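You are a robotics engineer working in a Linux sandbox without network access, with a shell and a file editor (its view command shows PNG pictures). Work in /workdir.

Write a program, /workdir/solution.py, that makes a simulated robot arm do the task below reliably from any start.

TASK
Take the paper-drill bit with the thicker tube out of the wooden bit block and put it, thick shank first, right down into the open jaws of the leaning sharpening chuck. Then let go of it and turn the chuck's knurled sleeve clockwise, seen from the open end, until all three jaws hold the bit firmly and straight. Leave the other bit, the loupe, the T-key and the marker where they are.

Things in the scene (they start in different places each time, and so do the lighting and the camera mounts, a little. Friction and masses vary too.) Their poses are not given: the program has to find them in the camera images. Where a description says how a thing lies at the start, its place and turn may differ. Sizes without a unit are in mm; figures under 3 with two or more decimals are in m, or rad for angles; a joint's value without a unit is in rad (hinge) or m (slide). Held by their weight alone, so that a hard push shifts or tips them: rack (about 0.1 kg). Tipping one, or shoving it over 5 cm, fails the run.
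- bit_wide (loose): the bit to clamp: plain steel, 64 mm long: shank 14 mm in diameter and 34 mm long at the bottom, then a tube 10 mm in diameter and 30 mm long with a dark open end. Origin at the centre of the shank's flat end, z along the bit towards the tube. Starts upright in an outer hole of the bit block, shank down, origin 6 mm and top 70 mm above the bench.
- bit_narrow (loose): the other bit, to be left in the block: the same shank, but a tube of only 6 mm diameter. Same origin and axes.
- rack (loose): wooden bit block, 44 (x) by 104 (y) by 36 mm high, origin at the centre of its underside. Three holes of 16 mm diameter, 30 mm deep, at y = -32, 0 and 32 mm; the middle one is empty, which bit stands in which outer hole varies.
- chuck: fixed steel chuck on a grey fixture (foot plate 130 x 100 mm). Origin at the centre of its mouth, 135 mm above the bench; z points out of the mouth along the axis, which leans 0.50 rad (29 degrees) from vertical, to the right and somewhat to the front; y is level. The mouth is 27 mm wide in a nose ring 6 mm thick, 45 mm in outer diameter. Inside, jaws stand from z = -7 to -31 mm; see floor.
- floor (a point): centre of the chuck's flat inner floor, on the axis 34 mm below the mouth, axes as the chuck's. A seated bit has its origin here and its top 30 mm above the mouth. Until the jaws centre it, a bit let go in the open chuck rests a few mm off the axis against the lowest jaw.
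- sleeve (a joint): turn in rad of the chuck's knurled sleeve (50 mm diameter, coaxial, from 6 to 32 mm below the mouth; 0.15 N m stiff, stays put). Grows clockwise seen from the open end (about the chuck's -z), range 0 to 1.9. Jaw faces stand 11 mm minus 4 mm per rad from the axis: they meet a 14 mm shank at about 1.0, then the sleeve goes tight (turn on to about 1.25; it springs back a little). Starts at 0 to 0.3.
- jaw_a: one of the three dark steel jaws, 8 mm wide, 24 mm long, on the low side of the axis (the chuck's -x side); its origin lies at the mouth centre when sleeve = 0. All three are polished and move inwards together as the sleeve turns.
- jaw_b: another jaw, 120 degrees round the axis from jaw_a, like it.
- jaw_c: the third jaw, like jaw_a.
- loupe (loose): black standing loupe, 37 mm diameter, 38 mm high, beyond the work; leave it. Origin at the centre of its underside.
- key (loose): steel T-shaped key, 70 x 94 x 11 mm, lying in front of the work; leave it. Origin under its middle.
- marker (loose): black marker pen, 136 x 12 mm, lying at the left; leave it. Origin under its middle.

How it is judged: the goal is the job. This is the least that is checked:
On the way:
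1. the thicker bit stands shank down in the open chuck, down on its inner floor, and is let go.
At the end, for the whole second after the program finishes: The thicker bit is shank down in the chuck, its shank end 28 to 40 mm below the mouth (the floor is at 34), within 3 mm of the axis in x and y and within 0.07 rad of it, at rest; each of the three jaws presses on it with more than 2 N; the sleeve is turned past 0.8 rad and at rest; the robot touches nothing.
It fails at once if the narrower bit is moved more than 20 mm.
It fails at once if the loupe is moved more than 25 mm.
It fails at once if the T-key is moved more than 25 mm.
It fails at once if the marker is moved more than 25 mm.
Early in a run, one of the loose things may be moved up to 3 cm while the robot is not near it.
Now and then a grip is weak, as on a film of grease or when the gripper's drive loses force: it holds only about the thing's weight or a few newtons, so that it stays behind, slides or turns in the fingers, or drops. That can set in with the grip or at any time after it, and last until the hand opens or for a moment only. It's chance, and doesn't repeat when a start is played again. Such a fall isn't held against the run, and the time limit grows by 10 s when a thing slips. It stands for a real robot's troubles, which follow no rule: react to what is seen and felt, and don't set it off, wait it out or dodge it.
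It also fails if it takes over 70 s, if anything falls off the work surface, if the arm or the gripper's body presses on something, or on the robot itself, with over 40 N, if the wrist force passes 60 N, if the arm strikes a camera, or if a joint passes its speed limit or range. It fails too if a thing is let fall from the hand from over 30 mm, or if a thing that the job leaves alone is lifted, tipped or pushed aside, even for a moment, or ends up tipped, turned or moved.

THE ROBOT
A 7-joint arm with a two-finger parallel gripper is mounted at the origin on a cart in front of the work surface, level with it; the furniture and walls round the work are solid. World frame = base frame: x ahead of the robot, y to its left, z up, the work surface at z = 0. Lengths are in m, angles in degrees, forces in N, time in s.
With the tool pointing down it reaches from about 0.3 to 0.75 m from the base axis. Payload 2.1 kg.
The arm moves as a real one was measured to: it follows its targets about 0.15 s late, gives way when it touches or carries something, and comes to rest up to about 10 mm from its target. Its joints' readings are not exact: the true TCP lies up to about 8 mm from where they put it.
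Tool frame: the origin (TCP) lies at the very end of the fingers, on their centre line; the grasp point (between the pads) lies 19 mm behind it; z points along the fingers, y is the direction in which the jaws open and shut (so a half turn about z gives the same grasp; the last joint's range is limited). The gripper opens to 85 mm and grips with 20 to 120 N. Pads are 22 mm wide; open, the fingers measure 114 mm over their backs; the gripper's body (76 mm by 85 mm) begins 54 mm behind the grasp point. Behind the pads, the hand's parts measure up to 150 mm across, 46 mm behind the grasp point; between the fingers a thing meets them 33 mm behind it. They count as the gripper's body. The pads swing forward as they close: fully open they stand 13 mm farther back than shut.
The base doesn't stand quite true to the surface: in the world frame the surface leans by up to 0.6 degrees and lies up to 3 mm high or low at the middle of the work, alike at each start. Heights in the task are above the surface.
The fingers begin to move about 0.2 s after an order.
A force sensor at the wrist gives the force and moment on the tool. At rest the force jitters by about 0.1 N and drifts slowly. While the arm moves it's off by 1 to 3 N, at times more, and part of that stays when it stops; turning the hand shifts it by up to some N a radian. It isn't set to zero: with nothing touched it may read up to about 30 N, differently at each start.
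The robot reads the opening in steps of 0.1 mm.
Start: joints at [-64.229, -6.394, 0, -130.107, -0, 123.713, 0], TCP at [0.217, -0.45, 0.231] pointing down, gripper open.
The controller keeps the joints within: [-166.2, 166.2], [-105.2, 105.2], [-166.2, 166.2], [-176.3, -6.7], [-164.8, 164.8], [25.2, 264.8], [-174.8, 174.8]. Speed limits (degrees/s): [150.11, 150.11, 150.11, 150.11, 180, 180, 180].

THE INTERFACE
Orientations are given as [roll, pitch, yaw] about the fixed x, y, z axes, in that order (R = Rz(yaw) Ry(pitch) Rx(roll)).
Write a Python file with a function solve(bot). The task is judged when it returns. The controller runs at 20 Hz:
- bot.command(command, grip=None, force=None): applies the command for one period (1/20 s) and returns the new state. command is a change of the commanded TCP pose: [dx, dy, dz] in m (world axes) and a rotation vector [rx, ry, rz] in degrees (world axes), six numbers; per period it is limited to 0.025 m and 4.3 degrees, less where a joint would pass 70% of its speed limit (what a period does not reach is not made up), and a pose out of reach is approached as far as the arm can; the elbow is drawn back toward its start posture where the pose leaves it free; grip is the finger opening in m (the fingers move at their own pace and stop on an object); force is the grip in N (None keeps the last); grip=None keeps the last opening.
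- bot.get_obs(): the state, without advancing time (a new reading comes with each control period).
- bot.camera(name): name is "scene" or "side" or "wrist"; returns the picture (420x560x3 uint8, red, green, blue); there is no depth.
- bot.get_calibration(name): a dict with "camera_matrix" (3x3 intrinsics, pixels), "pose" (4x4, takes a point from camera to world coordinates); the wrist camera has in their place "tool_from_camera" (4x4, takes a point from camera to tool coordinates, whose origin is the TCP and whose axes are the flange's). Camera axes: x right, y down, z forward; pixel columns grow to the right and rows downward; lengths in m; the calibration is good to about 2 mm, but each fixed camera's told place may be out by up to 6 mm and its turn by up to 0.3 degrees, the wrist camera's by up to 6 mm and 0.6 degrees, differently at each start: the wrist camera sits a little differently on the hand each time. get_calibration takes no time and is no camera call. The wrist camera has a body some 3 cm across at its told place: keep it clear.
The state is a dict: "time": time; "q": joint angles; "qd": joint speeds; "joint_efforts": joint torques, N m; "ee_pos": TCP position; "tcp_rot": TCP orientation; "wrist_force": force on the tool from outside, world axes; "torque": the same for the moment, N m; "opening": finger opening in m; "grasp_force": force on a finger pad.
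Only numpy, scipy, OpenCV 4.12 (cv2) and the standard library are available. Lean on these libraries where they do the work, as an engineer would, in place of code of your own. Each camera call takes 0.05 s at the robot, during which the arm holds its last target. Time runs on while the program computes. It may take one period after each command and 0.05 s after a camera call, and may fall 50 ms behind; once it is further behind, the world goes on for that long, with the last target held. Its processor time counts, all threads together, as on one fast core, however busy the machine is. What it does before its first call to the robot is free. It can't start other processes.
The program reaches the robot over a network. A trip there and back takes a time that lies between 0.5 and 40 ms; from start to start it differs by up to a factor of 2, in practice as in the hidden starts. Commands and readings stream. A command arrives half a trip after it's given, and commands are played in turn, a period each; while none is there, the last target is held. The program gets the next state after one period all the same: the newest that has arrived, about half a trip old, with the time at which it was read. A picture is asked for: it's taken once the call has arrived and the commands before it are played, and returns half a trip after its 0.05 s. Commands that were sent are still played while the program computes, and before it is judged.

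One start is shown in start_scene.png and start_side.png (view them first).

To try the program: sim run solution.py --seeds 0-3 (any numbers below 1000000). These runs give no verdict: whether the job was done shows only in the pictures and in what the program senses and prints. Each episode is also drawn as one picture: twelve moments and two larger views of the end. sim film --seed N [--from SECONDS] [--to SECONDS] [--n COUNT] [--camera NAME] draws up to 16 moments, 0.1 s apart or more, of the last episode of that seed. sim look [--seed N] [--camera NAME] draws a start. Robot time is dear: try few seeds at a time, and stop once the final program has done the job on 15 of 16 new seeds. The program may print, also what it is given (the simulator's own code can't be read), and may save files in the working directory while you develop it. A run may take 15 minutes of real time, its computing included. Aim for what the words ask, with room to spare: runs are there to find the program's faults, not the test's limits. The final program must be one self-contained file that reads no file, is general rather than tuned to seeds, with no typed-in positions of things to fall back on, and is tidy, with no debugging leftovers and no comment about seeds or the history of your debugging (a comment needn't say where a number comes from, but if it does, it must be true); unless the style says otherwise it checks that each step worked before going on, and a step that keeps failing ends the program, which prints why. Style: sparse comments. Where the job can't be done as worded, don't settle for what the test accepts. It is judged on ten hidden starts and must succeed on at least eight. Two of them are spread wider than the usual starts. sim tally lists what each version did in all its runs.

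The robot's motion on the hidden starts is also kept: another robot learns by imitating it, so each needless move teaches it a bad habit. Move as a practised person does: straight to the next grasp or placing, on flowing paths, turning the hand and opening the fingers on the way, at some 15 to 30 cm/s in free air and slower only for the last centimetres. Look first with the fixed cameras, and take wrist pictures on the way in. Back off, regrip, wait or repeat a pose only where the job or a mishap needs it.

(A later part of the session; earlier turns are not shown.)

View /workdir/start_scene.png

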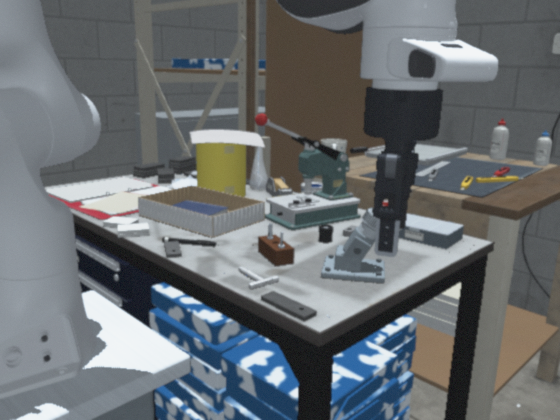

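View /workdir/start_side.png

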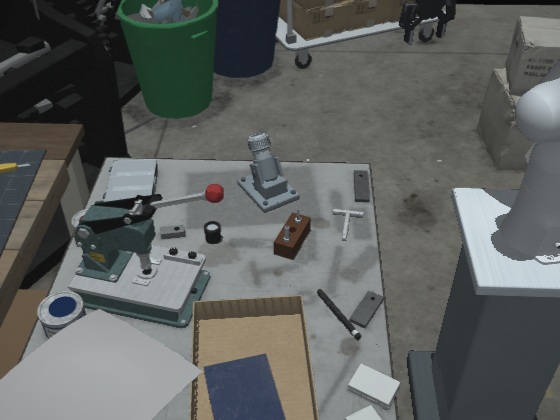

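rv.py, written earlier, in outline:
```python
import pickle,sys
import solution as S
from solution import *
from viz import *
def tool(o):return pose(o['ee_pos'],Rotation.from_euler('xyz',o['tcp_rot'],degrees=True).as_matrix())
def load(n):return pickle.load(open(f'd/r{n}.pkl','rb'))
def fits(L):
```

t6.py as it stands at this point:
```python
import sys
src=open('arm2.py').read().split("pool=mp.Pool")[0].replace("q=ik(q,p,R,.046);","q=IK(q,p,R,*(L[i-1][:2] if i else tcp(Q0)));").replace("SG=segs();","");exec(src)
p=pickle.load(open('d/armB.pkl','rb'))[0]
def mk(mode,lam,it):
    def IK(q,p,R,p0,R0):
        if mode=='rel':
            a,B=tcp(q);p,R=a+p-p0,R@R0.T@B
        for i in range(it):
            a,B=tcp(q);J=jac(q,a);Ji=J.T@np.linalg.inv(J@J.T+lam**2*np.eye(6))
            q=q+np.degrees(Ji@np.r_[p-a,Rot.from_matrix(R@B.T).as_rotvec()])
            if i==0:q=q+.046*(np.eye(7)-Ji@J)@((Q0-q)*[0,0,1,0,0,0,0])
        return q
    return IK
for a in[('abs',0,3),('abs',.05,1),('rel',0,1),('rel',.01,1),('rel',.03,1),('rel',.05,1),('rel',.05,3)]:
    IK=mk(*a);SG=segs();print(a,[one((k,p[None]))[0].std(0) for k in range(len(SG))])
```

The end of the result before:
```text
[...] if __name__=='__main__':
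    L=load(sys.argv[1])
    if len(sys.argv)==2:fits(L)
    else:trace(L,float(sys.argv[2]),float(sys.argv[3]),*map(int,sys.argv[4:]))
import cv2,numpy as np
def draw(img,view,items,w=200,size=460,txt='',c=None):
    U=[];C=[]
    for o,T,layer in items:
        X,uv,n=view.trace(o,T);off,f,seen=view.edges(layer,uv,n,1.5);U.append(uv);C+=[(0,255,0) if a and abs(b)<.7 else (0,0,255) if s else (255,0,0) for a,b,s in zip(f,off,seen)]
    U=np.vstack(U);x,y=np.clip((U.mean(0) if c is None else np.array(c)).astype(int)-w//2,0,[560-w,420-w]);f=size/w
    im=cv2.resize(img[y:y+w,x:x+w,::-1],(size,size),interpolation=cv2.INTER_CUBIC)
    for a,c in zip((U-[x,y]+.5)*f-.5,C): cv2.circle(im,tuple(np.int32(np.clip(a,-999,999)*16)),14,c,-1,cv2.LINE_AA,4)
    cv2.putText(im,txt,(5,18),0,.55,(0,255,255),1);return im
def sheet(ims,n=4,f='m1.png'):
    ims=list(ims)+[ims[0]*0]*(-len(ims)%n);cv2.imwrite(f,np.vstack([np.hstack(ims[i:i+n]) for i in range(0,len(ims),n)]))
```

```bash
cd /workdir && cat > t6.py <<'E'
from rv import *
ims=[]
for n in ('635072','098301','656712'):
    L=load(n)
    for i,a,cam in L['look']:
        ims.append(L['pics'][i][1][...,::-1]); print(n,i,a[:2],cam[:3,3])
L=load('806819')
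for p in L['pics'][-2:]: ims.append(p[1][...,::-1])
sheet(ims,3)
E
python3 t6.py; cat t2.py; sim tally | tail -30
```

View /workdir/m1.png

```text
635072 6 ((np.float64(0.5117615834098788), 0.08, np.float64(0.011478641260588947)), 0.22) [0.4 0.1 0.4]
098301 6 ((np.float64(0.5760205415347421), np.float64(-0.09651822601280134), np.float64(0.011917271095846237)), 0.22) [ 0.5 -0.1  0.4]
656712 6 ((np.float64(0.5907186362795311), np.float64(-0.026661740789677778), np.float64(0.011606109409729452)), 0.22) [ 0.5 -0.0  0.4]
import pickle,time
exec(open('part_arm.py').read()+open('part_vis.py').read())
from viz import *
np.set_printoptions(precision=1,suppress=True,linewidth=200)
out=[];f=lambda T:(difference(T,np.eye(4))*([1e3]*3+[57.3]*3))[[0,1,5]];G={}
for k,(im,K,T) in sorted(pickle.load(open('d/lk.pkl','rb')).items()):
    v=View(im,K,T);ch,s=survey(v,chuck_outline,'all',.135,range(-150,11,8));ra,s2=survey(v,rack_outline,'wood',.036,range(-90,90,10))
    a=ch[:3,:3]@LEAN[:,2];R=[]
    for so in(-.02,.045):
        w=ch[:3,3]+a*(so+.2804)-[0,0,.333];ax=w@a;R.append(np.hypot(np.sqrt(w@w-ax*ax)-.088,ax))
    print(k,f(ch),'%.2f'%s,f(ra),'%.2f'%s2,np.array([thickness(v,bit_place(ra,e)) for e in(-1,1)])*100,'reach',np.array(R)*1e3);G[k]=(ch,ra)
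    out+=[draw(im,v,[(chuck_outline,ch,'all'),(rack_outline,ra,'wood')],190,240,str(k))]
sheet(out,8);pickle.dump(G,open('d/G.pkl','wb'))
version 1, cap.py: 2 runs, on seeds 0-1; peak wrist force 0 N, highest fall 0 mm, largest shift of a thing to be left alone 0 mm
version 2, ex.py: 1 runs, on seeds 1; peak wrist force 2 N, highest fall 0 mm, largest shift of a thing to be left alone 0 mm
version 3, dev.py: 1 runs, on seeds 1; peak wrist force 13 N, highest fall 0 mm, largest shift of a thing to be left alone 2 mm
version 4, dev.py: 3 runs, on seeds 0,2-3; peak wrist force 12 N, highest fall 0 mm, largest shift of a thing to be left alone 1 mm
version 5, dev.py: 6 runs, on seeds 4-9; peak wrist force 11 N, highest fall 0 mm, largest shift of a thing to be left alone 2 mm
version 6, test_a.py: 1 runs, on seeds 19; peak wrist force 12 N, highest fall 0 mm, largest shift of a thing to be left alone 1 mm
version 7, test_b.py: 1 runs, on seeds 4; peak wrist force 8 N, highest fall 101 mm, largest shift of a thing to be left alone 3 mm
version 8, test_c.py: 1 runs, on seeds 3; peak wrist force 8 N, highest fall 43 mm, largest shift of a thing to be left alone 3 mm
version 9, test_c.py: 1 runs, on seeds 9; peak wrist force 6 N, highest fall 91 mm, largest shift of a thing to be left alone 2 mm
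version 10, test_c.py: 1 runs, on seeds 7; peak wrist force 12 N, highest fall 0 mm, largest shift of a thing to be left alone 4 mm
version 11, test_c.py: 1 runs, on seeds 6; peak wrist force 7 N, highest fall 96 mm, largest shift of a thing to be left alone 3 mm
The program as it stands hasn't run.
```

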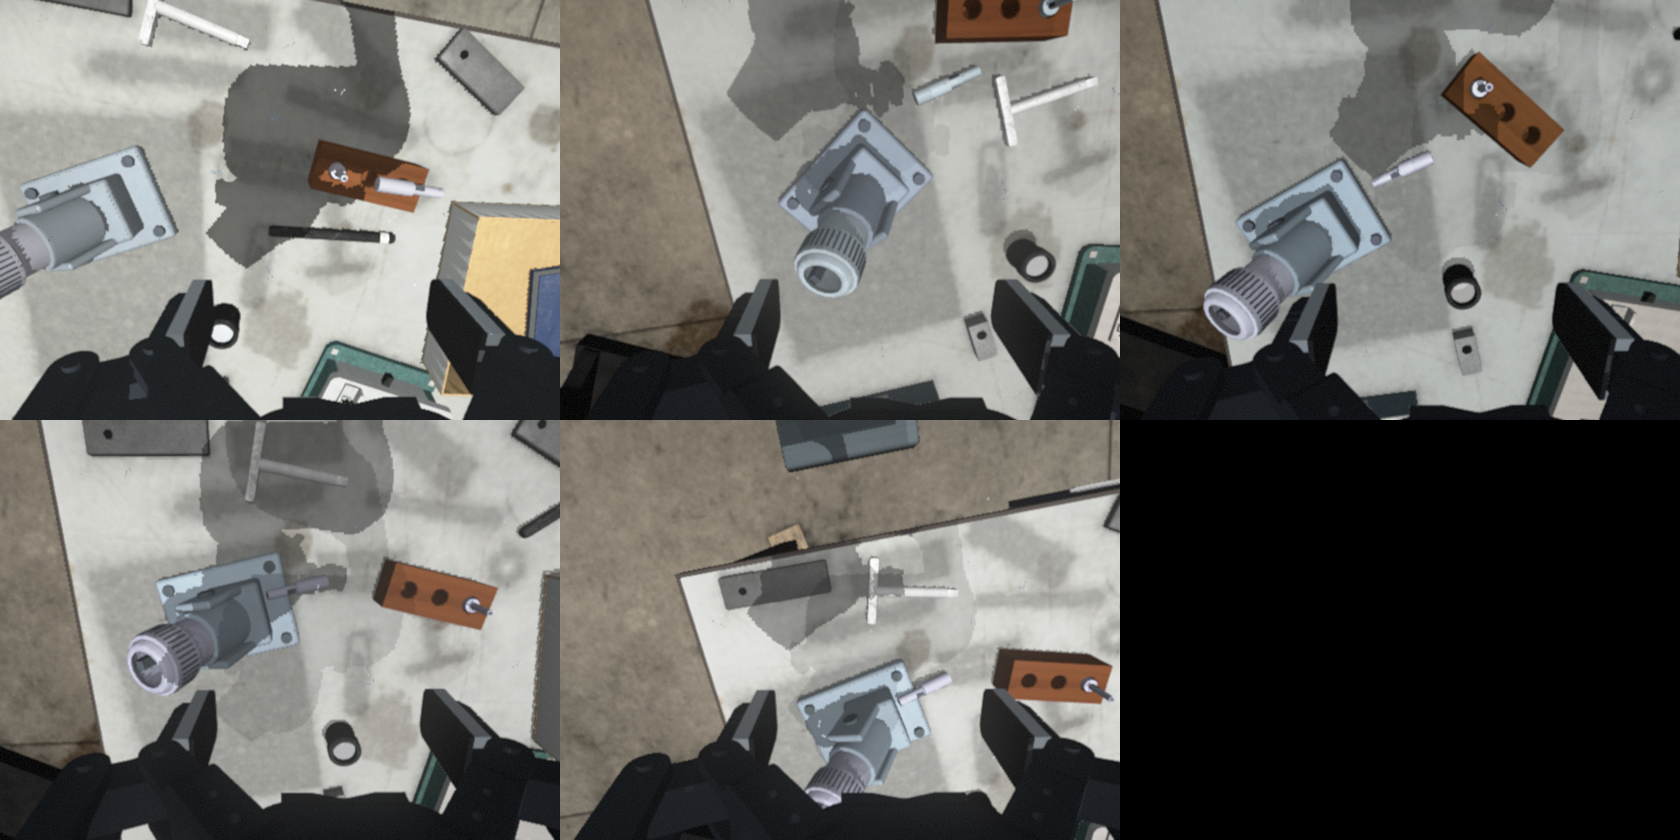

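```bash
cd /workdir && cat > t7.py <<'E'
from rv import *
for s,n in dict(s0='229248',s1='122111',s2='385752',s3='635072',s4='806819',s5='081488',s6='656712',s7='889388',s8='111579',s9='098301',s19='488408').items():
    L=load(n);m=L['marks'];print(s,' '.join('%s@%.1f'%x[:2] for x in m))
    print('   ',' '.join('%.0f'%o[0]['grasp_force'] for o in L['obs'][::3] if o[0]['time']>3.5))
E
python3 t7.py; python3 rv.py 889388 2.6 6.4
```

```text
s0 pick_from_rack@0.2 close@4.7 carry@5.9 insert@7.6 release@10.8 tighten@11.3 close@12.2 turn_sleeve@12.6 withdraw@14.7
    0 0 0 0 0 0 0 0 0 40 40 11 11 11 11 11 11 11 11 11 11 11 11 11 11 11 11 11 10 10 10 10 10 10 10 10 10 10 10 10 10 10 10 11 11 11 10 0 0 0 0 0 0 0 0 62 69 69 69 69 69 69 69 69 69 69 69 69 69 0 0 0 0 0 0 0
s1 pick_from_rack@0.2 close@5.2 carry@6.4 insert@8.0 release@11.4 tighten@11.8 close@13.4 withdraw@17.0
    0 0 0 0 0 0 0 0 0 0 0 0 0 42 40 40 40 40 40 40 40 40 40 40 40 40 40 40 40 40 40 40 40 40 40 40 40 40 40 40 40 40 40 40 40 40 40 40 40 40 40 40 0 0 0 0 0 0 0 0 0 0 0 0 0 0 71 71 71 71 71 71 71 71 71 71 71 71 71 71 71 71 71 71 70 70 70 70 70 0 0 0 0 0 0
s2 pick_from_rack@0.2 close@5.3 carry@6.4 insert@8.2 release@10.8 tighten@11.2 close@12.3 turn_sleeve@12.8 withdraw@15.3
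    0 0 0 0 0 0 0 0 0 0 0 0 0 40 40 40 40 40 40 40 40 40 40 40 40 40 40 40 40 40 40 40 40 40 40 40 40 40 40 40 40 40 40 40 40 40 40 0 0 0 0 0 0 0 0 0 0 70 70 71 71 71 71 71 71 71 71 71 71 71 71 71 71 71 0 0 0 0 0 0
s3 pick_from_rack@0.1 close@4.9 carry@6.1 pick_from_bench@7.6 find_fallen@7.6
    0 0 0 0 0 0 0 0 0 0 0 40 40 13 12 12 12 12 12 12 12 12 0 0 0 0 0 0 0 0 0 0 0 0
s4 pick_from_rack@0.1 close@5.1 carry@6.2 pick_from_bench@7.9 find_fallen@7.9
    0 0 0 0 0 0 0 0 0 0 0 0 40 40 39 39 39 39 40 40 40 40 40 40 0 0 0 0 0 0 0 0 0 0 0 0 0 0 0 0 0 0 0
s5 pick_from_rack@0.2 close@5.2 carry@6.4 insert@8.4 release@10.6 tighten@10.9 close@11.8 turn_sleeve@12.2 withdraw@14.7
    0 0 0 0 0 0 0 0 0 0 0 0 0 40 40 40 40 40 40 40 40 40 40 40 40 40 40 40 40 40 40 40 40 40 40 40 40 40 40 40 40 40 40 40 40 40 0 0 0 0 0 0 0 0 0 69 69 69 69 69 69 69 69 69 69 69 69 70 70 70 70 0 0 0 0 0 0 0
s6 pick_from_rack@0.1 close@4.8 carry@5.9 pick_from_bench@7.5 find_fallen@7.5
    0 0 0 0 0 0 0 0 0 0 42 40 40 40 40 40 40 40 40 40 40 40 0 0 0 0 0 0 0 0 0 0 0
s7 pick_from_rack@0.1 close@5.8 carry@7.0 pick_from_rack@8.1 close@9.3 carry@10.4 insert@12.3 release@15.0 tighten@15.2 close@16.1 turn_sleeve@16.5 withdraw@18.6
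    0 0 0 0 0 0 0 0 0 0 0 0 0 0 0 40 20 8 8 7 0 0 0 0 0 0 0 0 0 0 0 0 0 0 0 0 0 40 40 40 40 40 40 40 40 40 40 40 40 40 40 40 40 40 40 40 40 40 40 40 40 40 40 40 40 40 40 40 40 40 40 40 0 0 0 0 0 0 0 0 50 70 70 71 70 70 70 71 71 71 71 71 71 71 0 0 0 0 0 0 0
s8 pick_from_rack@0.1 close@4.6 carry@5.7 insert@7.5 release@10.1 tighten@10.4 close@11.3 turn_sleeve@11.7 withdraw@14.0
    0 0 0 0 0 0 0 0 0 40 40 40 40 40 40 40 40 40 40 40 40 40 40 40 40 40 40 40 40 40 40 40 40 40 40 40 40 40 40 40 40 40 40 0 0 0 0 0 0 0 0 0 72 71 72 72 72 72 72 71 71 71 71 71 71 71 71 0 0 0 0 0 0 0
s9 pick_from_rack@0.1 close@4.5 carry@5.7 pick_from_bench@7.5 find_fallen@7.5
    0 0 0 0 0 0 0 0 40 40 40 40 40 40 40 40 40 40 40 40 40 0 0 0 0 0 0 0 0 0 0 0
s19 pick_from_rack@0.1 close@5.4 carry@6.5 pick_from_rack@7.6 close@8.8 carry@9.9 insert@11.5 release@18.7 tighten@18.9 close@19.8 turn_sleeve@20.2 close@25.2 turn_sleeve@25.6 withdraw@27.9
    0 0 0 0 0 0 0 0 0 0 0 0 0 40 40 0 0 0 0 0 0 0 0 0 0 0 0 0 0 0 0 0 0 0 0 40 40 9 9 9 9 9 9 9 9 9 9 9 9 9 9 9 9 9 9 9 9 9 9 9 9 9 9 9 9 9 9 9 9 9 9 9 9 10 14 6 5 9 9 9 9 9 9 9 9 9 9 9 9 9 9 9 9 9 10 12 10 0 0 0 0 0 0 0 0 72 73 0 0 0 0 0 0 0 0 1 1 0 0 0 0 0 0 0 1 0 0 0 0 0 0 0 0 0 0 0 0 0 0 0 0 70 71 71 71 72 72 72 72 72 72 72 72 72 72 72 0 0 0 0 0 0 0
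2.62 [ 367.3 -243.8  214.2] h56.8 err [-0.1  0.5 -0.3 -0.0 -0.1 -0.3] F [-0.4 -1.0  0.7] Fa 1.0 M -0.15 q7 -0.4 op 36.0 gf 0
2.67 [ 375.2 -233.1  213.3] h52.7 err [-0.1  0.3 -0.4  0.0 -0.1 -0.3] F [-1.0  0.0  0.8] Fa 0.5 M -0.15 q7 -0.4 op 36.0 gf 0
2.73 [ 382.9 -222.4  212.6] h48.7 err [-0.3  0.1 -0.3  0.1 -0.1 -0.2] F [ 1.2 -1.1 -0.1] Fa 0.6 M -0.15 q7 -0.3 op 36.0 gf 0
2.77 [ 390.4 -211.9  212.1] h45.0 err [-0.8 -0.2  0.1  0.0 -0.1 -0.2] F [ 0.8 -0.3 -0.1] Fa 0.2 M -0.16 q7 -0.2 op 36.0 gf 0
2.83 [ 397.7 -201.1  211.8] h41.3 err [-1.4 -0.3  0.7  0.0 -0.1 -0.2] F [-0.2 -0.3 -0.5] Fa -0.4 M -0.16 q7 0.0 op 36.0 gf 0
2.88 [ 404.9 -190.0  211.4] h37.4 err [-2.2 -0.2  1.3 -0.0 -0.1 -0.2] F [-0.6  0.1 -0.1] Fa -0.2 M -0.18 q7 0.2 op 36.0 gf 0
2.92 [ 412.1 -178.9  210.5] h33.0 err [-2.9  0.1  1.2 -0.0 -0.1 -0.1] F [-1.9  0.5  0.6] Fa -0.0 M -0.19 q7 0.5 op 36.0 gf 0
2.98 [ 419.5 -167.9  208.7] h27.9 err [-3.4  0.2  0.3 -0.0 -0.1 -0.1] F [-1.2 -0.1  0.2] Fa 0.1 M -0.17 q7 0.7 op 36.0 gf 0
3.02 [ 427.2 -157.3  206.7] h22.9 err [-3.7 -0.1 -0.8 -0.0 -0.1 -0.1] F [-1.2 -0.1 -0.7] Fa -0.8 M -0.22 q7 1.0 op 36.0 gf 0
3.08 [ 435.9 -146.9  205.5] h18.8 err [-2.9 -0.6 -1.1  0.0 -0.2 -0.1] F [ 0.2  0.0 -1.5] Fa -1.3 M -0.21 q7 1.3 op 36.0 gf 0
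3.12 [ 445.2 -136.5  205.2] h15.5 err [-1.6 -1.0 -0.5  0.1 -0.2 -0.1] F [-0.2 -0.8 -0.7] Fa -0.3 M -0.21 q7 1.6 op 36.0 gf 0
3.17 [ 454.5 -125.6  205.4] h12.5 err [-0.2 -1.0  0.5  0.3 -0.3 -0.1] F [ 0.1 -0.9  0.3] Fa 0.7 M -0.21 q7 1.9 op 36.0 gf 0
3.23 [ 463.2 -114.4  205.2] h9.0 err [ 0.5 -0.7  1.2  0.4 -0.2 -0.1] F [-0.4 -0.3  0.8] Fa 0.8 M -0.20 q7 2.3 op 36.0 gf 0
3.27 [ 471.1 -103.3  204.4] h4.8 err [ 0.5 -0.5  1.3  0.4 -0.0 -0.0] F [ 0.4 -0.9  0.3] Fa 0.7 M -0.19 q7 2.8 op 36.0 gf 0
3.33 [478.7 -92.3 203.0] h0.0 err [ 0.1 -0.3  0.7  0.3  0.1 -0.0] F [-0.7  0.4  0.4] Fa 0.0 M -0.20 q7 3.4 op 36.0 gf 0
3.38 [486.1 -81.4 201.4] h-4.8 err [-0.3 -0.4  0.0  0.2  0.2 -0.0] F [-0.3  0.4  1.1] Fa 0.7 M -0.21 q7 4.0 op 36.0 gf 0
3.42 [493.9 -70.7 200.0] h-9.4 err [-0.5 -0.5 -0.4  0.2  0.2 -0.0] F [-1.3  0.6  0.8] Fa 0.2 M -0.22 q7 4.6 op 36.0 gf 0
3.48 [501.8 -60.1 199.1] h-13.4 err [-0.5 -0.8 -0.5  0.2  0.2 -0.0] F [-1.5  1.0 -1.2] Fa -1.7 M -0.23 q7 5.1 op 36.0 gf 0
3.52 [510.0 -49.6 198.7] h-17.0 err [-0.3 -1.2 -0.0  0.2  0.2 -0.0] F [-0.5  0.4  0.6] Fa 0.3 M -0.23 q7 5.6 op 36.0 gf 0
3.58 [518.1 -39.0 198.3] h-20.5 err [-0.1 -1.5  0.5  0.2  0.2 -0.0] F [-0.9  1.7 -0.5] Fa -1.3 M -0.23 q7 6.2 op 36.0 gf 0
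3.62 [526.2 -28.3 197.9] h-24.2 err [ 0.0 -1.7  0.9  0.1  0.3 -0.0] F [-1.5  0.9 -0.6] Fa -1.2 M -0.24 q7 6.9 op 36.0 gf 0
3.67 [534.2 -17.4 197.0] h-28.3 err [ 0.0 -1.6  1.0  0.1  0.3 -0.0] F [-0.3  0.3 -0.2] Fa -0.3 M -0.25 q7 7.6 op 36.0 gf 0
3.73 [542.0  -6.3 195.9] h-32.9 err [-0.1 -1.4  0.7  0.1  0.3 -0.0] F [-1.0  0.7  0.5] Fa -0.0 M -0.25 q7 8.4 op 36.0 gf 0
3.77 [549.8   4.8 194.5] h-37.5 err [-0.2 -1.2  0.2  0.1  0.3 -0.0] F [-1.0  0.7 -0.2] Fa -0.7 M -0.25 q7 9.2 op 36.0 gf 0
3.98 [577.7  42.3 188.8] h-54.1 err [ 5.1  5.5 -2.8  0.2  0.5  0.8] F [ 0.7  2.2 -0.1] Fa -0.9 M -0.14 q7 11.5 op 36.0 gf 0
4.03 [580.1  43.2 187.1] h-55.6 err [ 3.1  0.5 -3.6  0.3  0.7  0.3] F [ 0.4  1.3 -0.3] Fa -0.7 M -0.21 q7 11.5 op 36.0 gf 0
4.08 [582.0  42.1 185.6] h-56.1 err [ 0.2 -6.8 -3.7  0.3  0.8 -0.3] F [-1.0 -0.3 -0.5] Fa -0.5 M -0.29 q7 11.5 op 36.0 gf 0
4.13 [584.8  42.1 184.8] h-56.4 err [ -1.9 -12.8  -2.5   0.1   0.6  -0.4] F [-2.1 -3.2 -0.2] Fa 0.9 M -0.39 q7 11.5 op 36.0 gf 0
4.18 [589.0  46.4 184.2] h-58.1 err [ -2.4 -13.8  -0.5  -0.2   0.2  -0.0] F [-1.6 -3.4  0.8] Fa 1.9 M -0.40 q7 11.7 op 36.0 gf 0
4.23 [593.8  55.5 182.9] h-62.4 err [-1.9 -9.0  1.5 -0.4 -0.1  0.5] F [-0.9 -0.9  0.8] Fa 0.9 M -0.30 q7 12.4 op 36.0 gf 0
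4.28 [597.8  66.9 180.1] h-69.1 err [-1.7 -1.0  2.7 -0.3 -0.2  1.0] F [-0.5  1.6  1.0] Fa 0.1 M -0.19 q7 13.4 op 36.0 gf 0
4.33 [600.7  75.9 175.3] h-76.8 err [-2.1  5.8  2.5 -0.1 -0.2  1.1] F [-0.6  3.6  1.0] Fa -0.8 M -0.13 q7 14.4 op 36.0 gf 0
4.38 [603.2  79.5 168.8] h-83.6 err [-2.7  8.0  1.3  0.0 -0.0  1.1] F [-0.5  3.7  0.3] Fa -1.4 M -0.15 q7 15.1 op 36.0 gf 0
4.43 [606.2  77.5 161.8] h-88.5 err [-2.6  5.0  0.0 -0.0 -0.0  1.0] F [-0.4  2.2  0.3] Fa -0.8 M -0.23 q7 15.4 op 36.0 gf 0
4.48 [610.2  72.4 155.1] h-91.5 err [-1.3 -0.7 -0.7 -0.1 -0.1  0.9] F [-1.2  0.1 -1.1] Fa -1.2 M -0.31 q7 15.6 op 36.0 gf 0
4.59 [619.5  67.0 141.9] h-99.4 err [ 2.5 -6.6 -0.9 -0.2 -0.4  0.7] F [-0.7 -1.3 -0.2] Fa 0.3 M -0.33 q7 16.3 op 36.0 gf 0
4.64 [622.4  69.8 136.2] h-105.2 err [ 2.9 -3.9 -0.4 -0.1 -0.3  0.8] F [-0.8 -1.1 -0.5] Fa -0.1 M -0.31 q7 16.8 op 36.0 gf 0
4.69 [624.1  74.7 130.5] h-112.0 err [ 2.1  1.0  0.3  0.1 -0.2  0.9] F [-0.4 -0.3  0.5] Fa 0.5 M -0.26 q7 17.5 op 36.0 gf 0
4.74 [624.9  79.4 124.4] h-119.3 err [ 0.5  5.6  0.5  0.1 -0.1  0.9] F [-0.8  1.8  0.2] Fa -0.7 M -0.21 q7 18.3 op 36.0 gf 0
4.79 [625.8  81.5 118.1] h-125.6 err [-0.9  7.6  0.4  0.1  0.0  0.8] F [-1.7  2.9  0.4] Fa -1.2 M -0.20 q7 19.0 op 36.0 gf 0
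4.95 [632.6  70.8 100.2] h-135.7 err [ 0.6 -3.2 -1.9 -0.0 -0.1  0.2] F [-0.7 -0.5 -0.6] Fa -0.4 M -0.30 q7 19.4 op 36.0 gf 0
5.00 [634.9  67.9  96.7] h-137.2 err [ 1.6 -6.1 -1.6 -0.0 -0.1  0.1] F [-0.5 -0.9  0.1] Fa 0.4 M -0.33 q7 19.4 op 36.0 gf 0
5.05 [636.7  67.9  94.1] h-139.2 err [ 2.2 -6.2 -0.3  0.0 -0.2  0.1] F [-0.4 -2.1 -0.3] Fa 0.5 M -0.36 q7 19.4 op 36.0 gf 0
5.10 [637.2  72.1  91.7] h-143.1 err [ 1.6 -2.1  1.1  0.1 -0.1  0.3] F [-0.4 -0.4  0.6] Fa 0.6 M -0.30 q7 19.7 op 36.0 gf 0
5.28 [635.2  83.9  80.1] h-158.8 err [-3.2  9.6 -0.4  0.1  0.3  0.4] F [-1.3  0.9 -0.7] Fa -1.2 M -0.26 q7 21.0 op 36.0 gf 0
5.33 [635.8  82.4  78.1] h-159.7 err [-3.2  8.1 -0.3  0.1  0.3  0.3] F [-1.7  1.8 -0.3] Fa -1.3 M -0.23 q7 21.0 op 36.0 gf 0
5.38 [637.4  78.3  76.6] h-159.1 err [-2.3  4.0  0.6  0.0  0.2  0.0] F [-1.0  1.3 -0.5] Fa -1.1 M -0.25 q7 21.0 op 36.0 gf 0
5.43 [640.0  72.4  75.3] h-157.2 err [-0.4 -1.9  1.8 -0.0  0.0 -0.5] F [-0.8 -0.5  0.3] Fa 0.4 M -0.29 q7 21.0 op 36.0 gf 0
5.48 [641.9  68.3  73.3] h-156.9 err [ 0.9 -6.1  2.5 -0.1 -0.1 -0.8] F [-0.3 -1.8  0.4] Fa 1.1 M -0.33 q7 21.0 op 36.0 gf 0
5.53 [642.7  68.1  70.3] h-159.4 err [ 0.9 -6.4  2.1 -0.1 -0.1 -0.8] F [-0.6 -1.6  1.2] Fa 1.6 M -0.32 q7 21.0 op 36.0 gf 0
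5.58 [642.2  71.7  66.4] h-164.5 err [-0.2 -2.9  0.7  0.0  0.0 -0.4] F [-0.4 -0.3 -0.5] Fa -0.4 M -0.30 q7 21.0 op 36.0 gf 0
5.63 [641.4  76.8  62.4] h-170.3 err [-1.5  2.1 -0.9  0.1  0.2  0.0] F [-1.0  0.9 -0.9] Fa -1.4 M -0.26 q7 21.0 op 36.0 gf 0
5.68 [641.2  80.5  59.3] h-174.7 err [-2.3  5.8 -2.0  0.1  0.2  0.3] F [-1.0  1.6 -1.3] Fa -2.0 M -0.22 q7 21.0 op 36.0 gf 0
5.73 [641.9  80.9  57.5] h-176.4 err [-2.0  6.1 -2.0  0.0  0.2  0.4] F [-1.4  2.5 -0.4] Fa -1.7 M -0.22 q7 21.0 op 36.0 gf 0
5.78 [643.5  77.9  56.9] h-175.3 err [-0.8  3.0 -1.2 -0.1  0.1  0.2] F [-1.7  1.0  0.0] Fa -0.7 M -0.25 q7 21.0 op 36.0 gf 0
5.83 [645.1  73.2  56.9] h-173.0 err [ 0.6 -1.7  0.0 -0.2 -0.0 -0.1] F [-1.2 -0.7  0.3] Fa 0.4 M -0.29 q7 20.9 op 36.0 gf 0
5.88 [646.2  69.6  57.0] h-171.2 err [ 1.5 -5.3  0.9 -0.4 -0.1 -0.2] F [-0.4 -1.1  0.6] Fa 1.0 M -0.31 q7 20.7 op 36.0 gf 0
5.93 [646.2  69.0  56.7] h-171.2 err [ 1.4 -6.0  1.1 -0.5 -0.0 -0.0] F [-1.0 -0.7 -0.1] Fa 0.0 M -0.30 q7 20.5 op 36.0 gf 0
5.98 [645.9  70.6  56.1] h-172.5 err [ 1.0 -4.4  0.8 -0.5 -0.0  0.1] F [-1.1 -0.8  0.4] Fa 0.5 M -0.30 q7 20.5 op 36.0 gf 0
6.03 [645.4  73.6  55.1] h-174.8 err [ 0.4 -1.4  0.0 -0.4  0.0  0.3] F [-0.9  0.4 -0.0] Fa -0.3 M -0.26 q7 20.5 op 36.0 gf 0
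6.08 [644.9  76.4  54.2] h-176.8 err [-0.1  1.3 -0.7 -0.3  0.1  0.4] F [-0.9  0.8 -0.4] Fa -0.9 M -0.26 q7 20.5 op 30.1 gf 0
6.13 [644.6  77.7  53.7] h-177.9 err [-0.4  2.6 -1.1 -0.1  0.1  0.3] F [-1.1  1.4 -0.5] Fa -1.2 M -0.24 q7 20.5 op 22.7 gf 0
6.18 [644.8  76.9  53.7] h-177.6 err [-0.2  1.9 -1.1 -0.1  0.1  0.2] F [-1.0  1.3  0.0] Fa -0.7 M -0.24 q7 20.3 op 15.2 gf 0
6.23 [645.4  74.9  53.8] h-176.4 err [ 0.4 -0.2 -0.9 -0.1  0.0  0.1] F [-1.7  1.2  1.4] Fa 0.4 M -0.19 q7 20.1 op 8.4 gf 42
6.28 [646.0  72.9  54.0] h-175.4 err [ 1.0 -2.1 -0.8 -0.1 -0.0  0.1] F [-0.9 -0.1 -0.5] Fa -0.6 M -0.28 q7 19.8 op 8.4 gf 40
6.33 [646.1  72.2  53.9] h-175.1 err [ 1.0 -2.9 -0.8 -0.1 -0.0  0.1] F [-0.9 -0.2 -0.3] Fa -0.3 M -0.29 q7 19.6 op 8.4 gf 40
6.38 [646.1  73.0  53.8] h-175.5 err [ 1.0 -2.1 -0.9 -0.0 -0.0  0.1] F [-0.7 -0.3 -0.4] Fa -0.3 M -0.31 q7 19.5 op 8.4 gf 40
```

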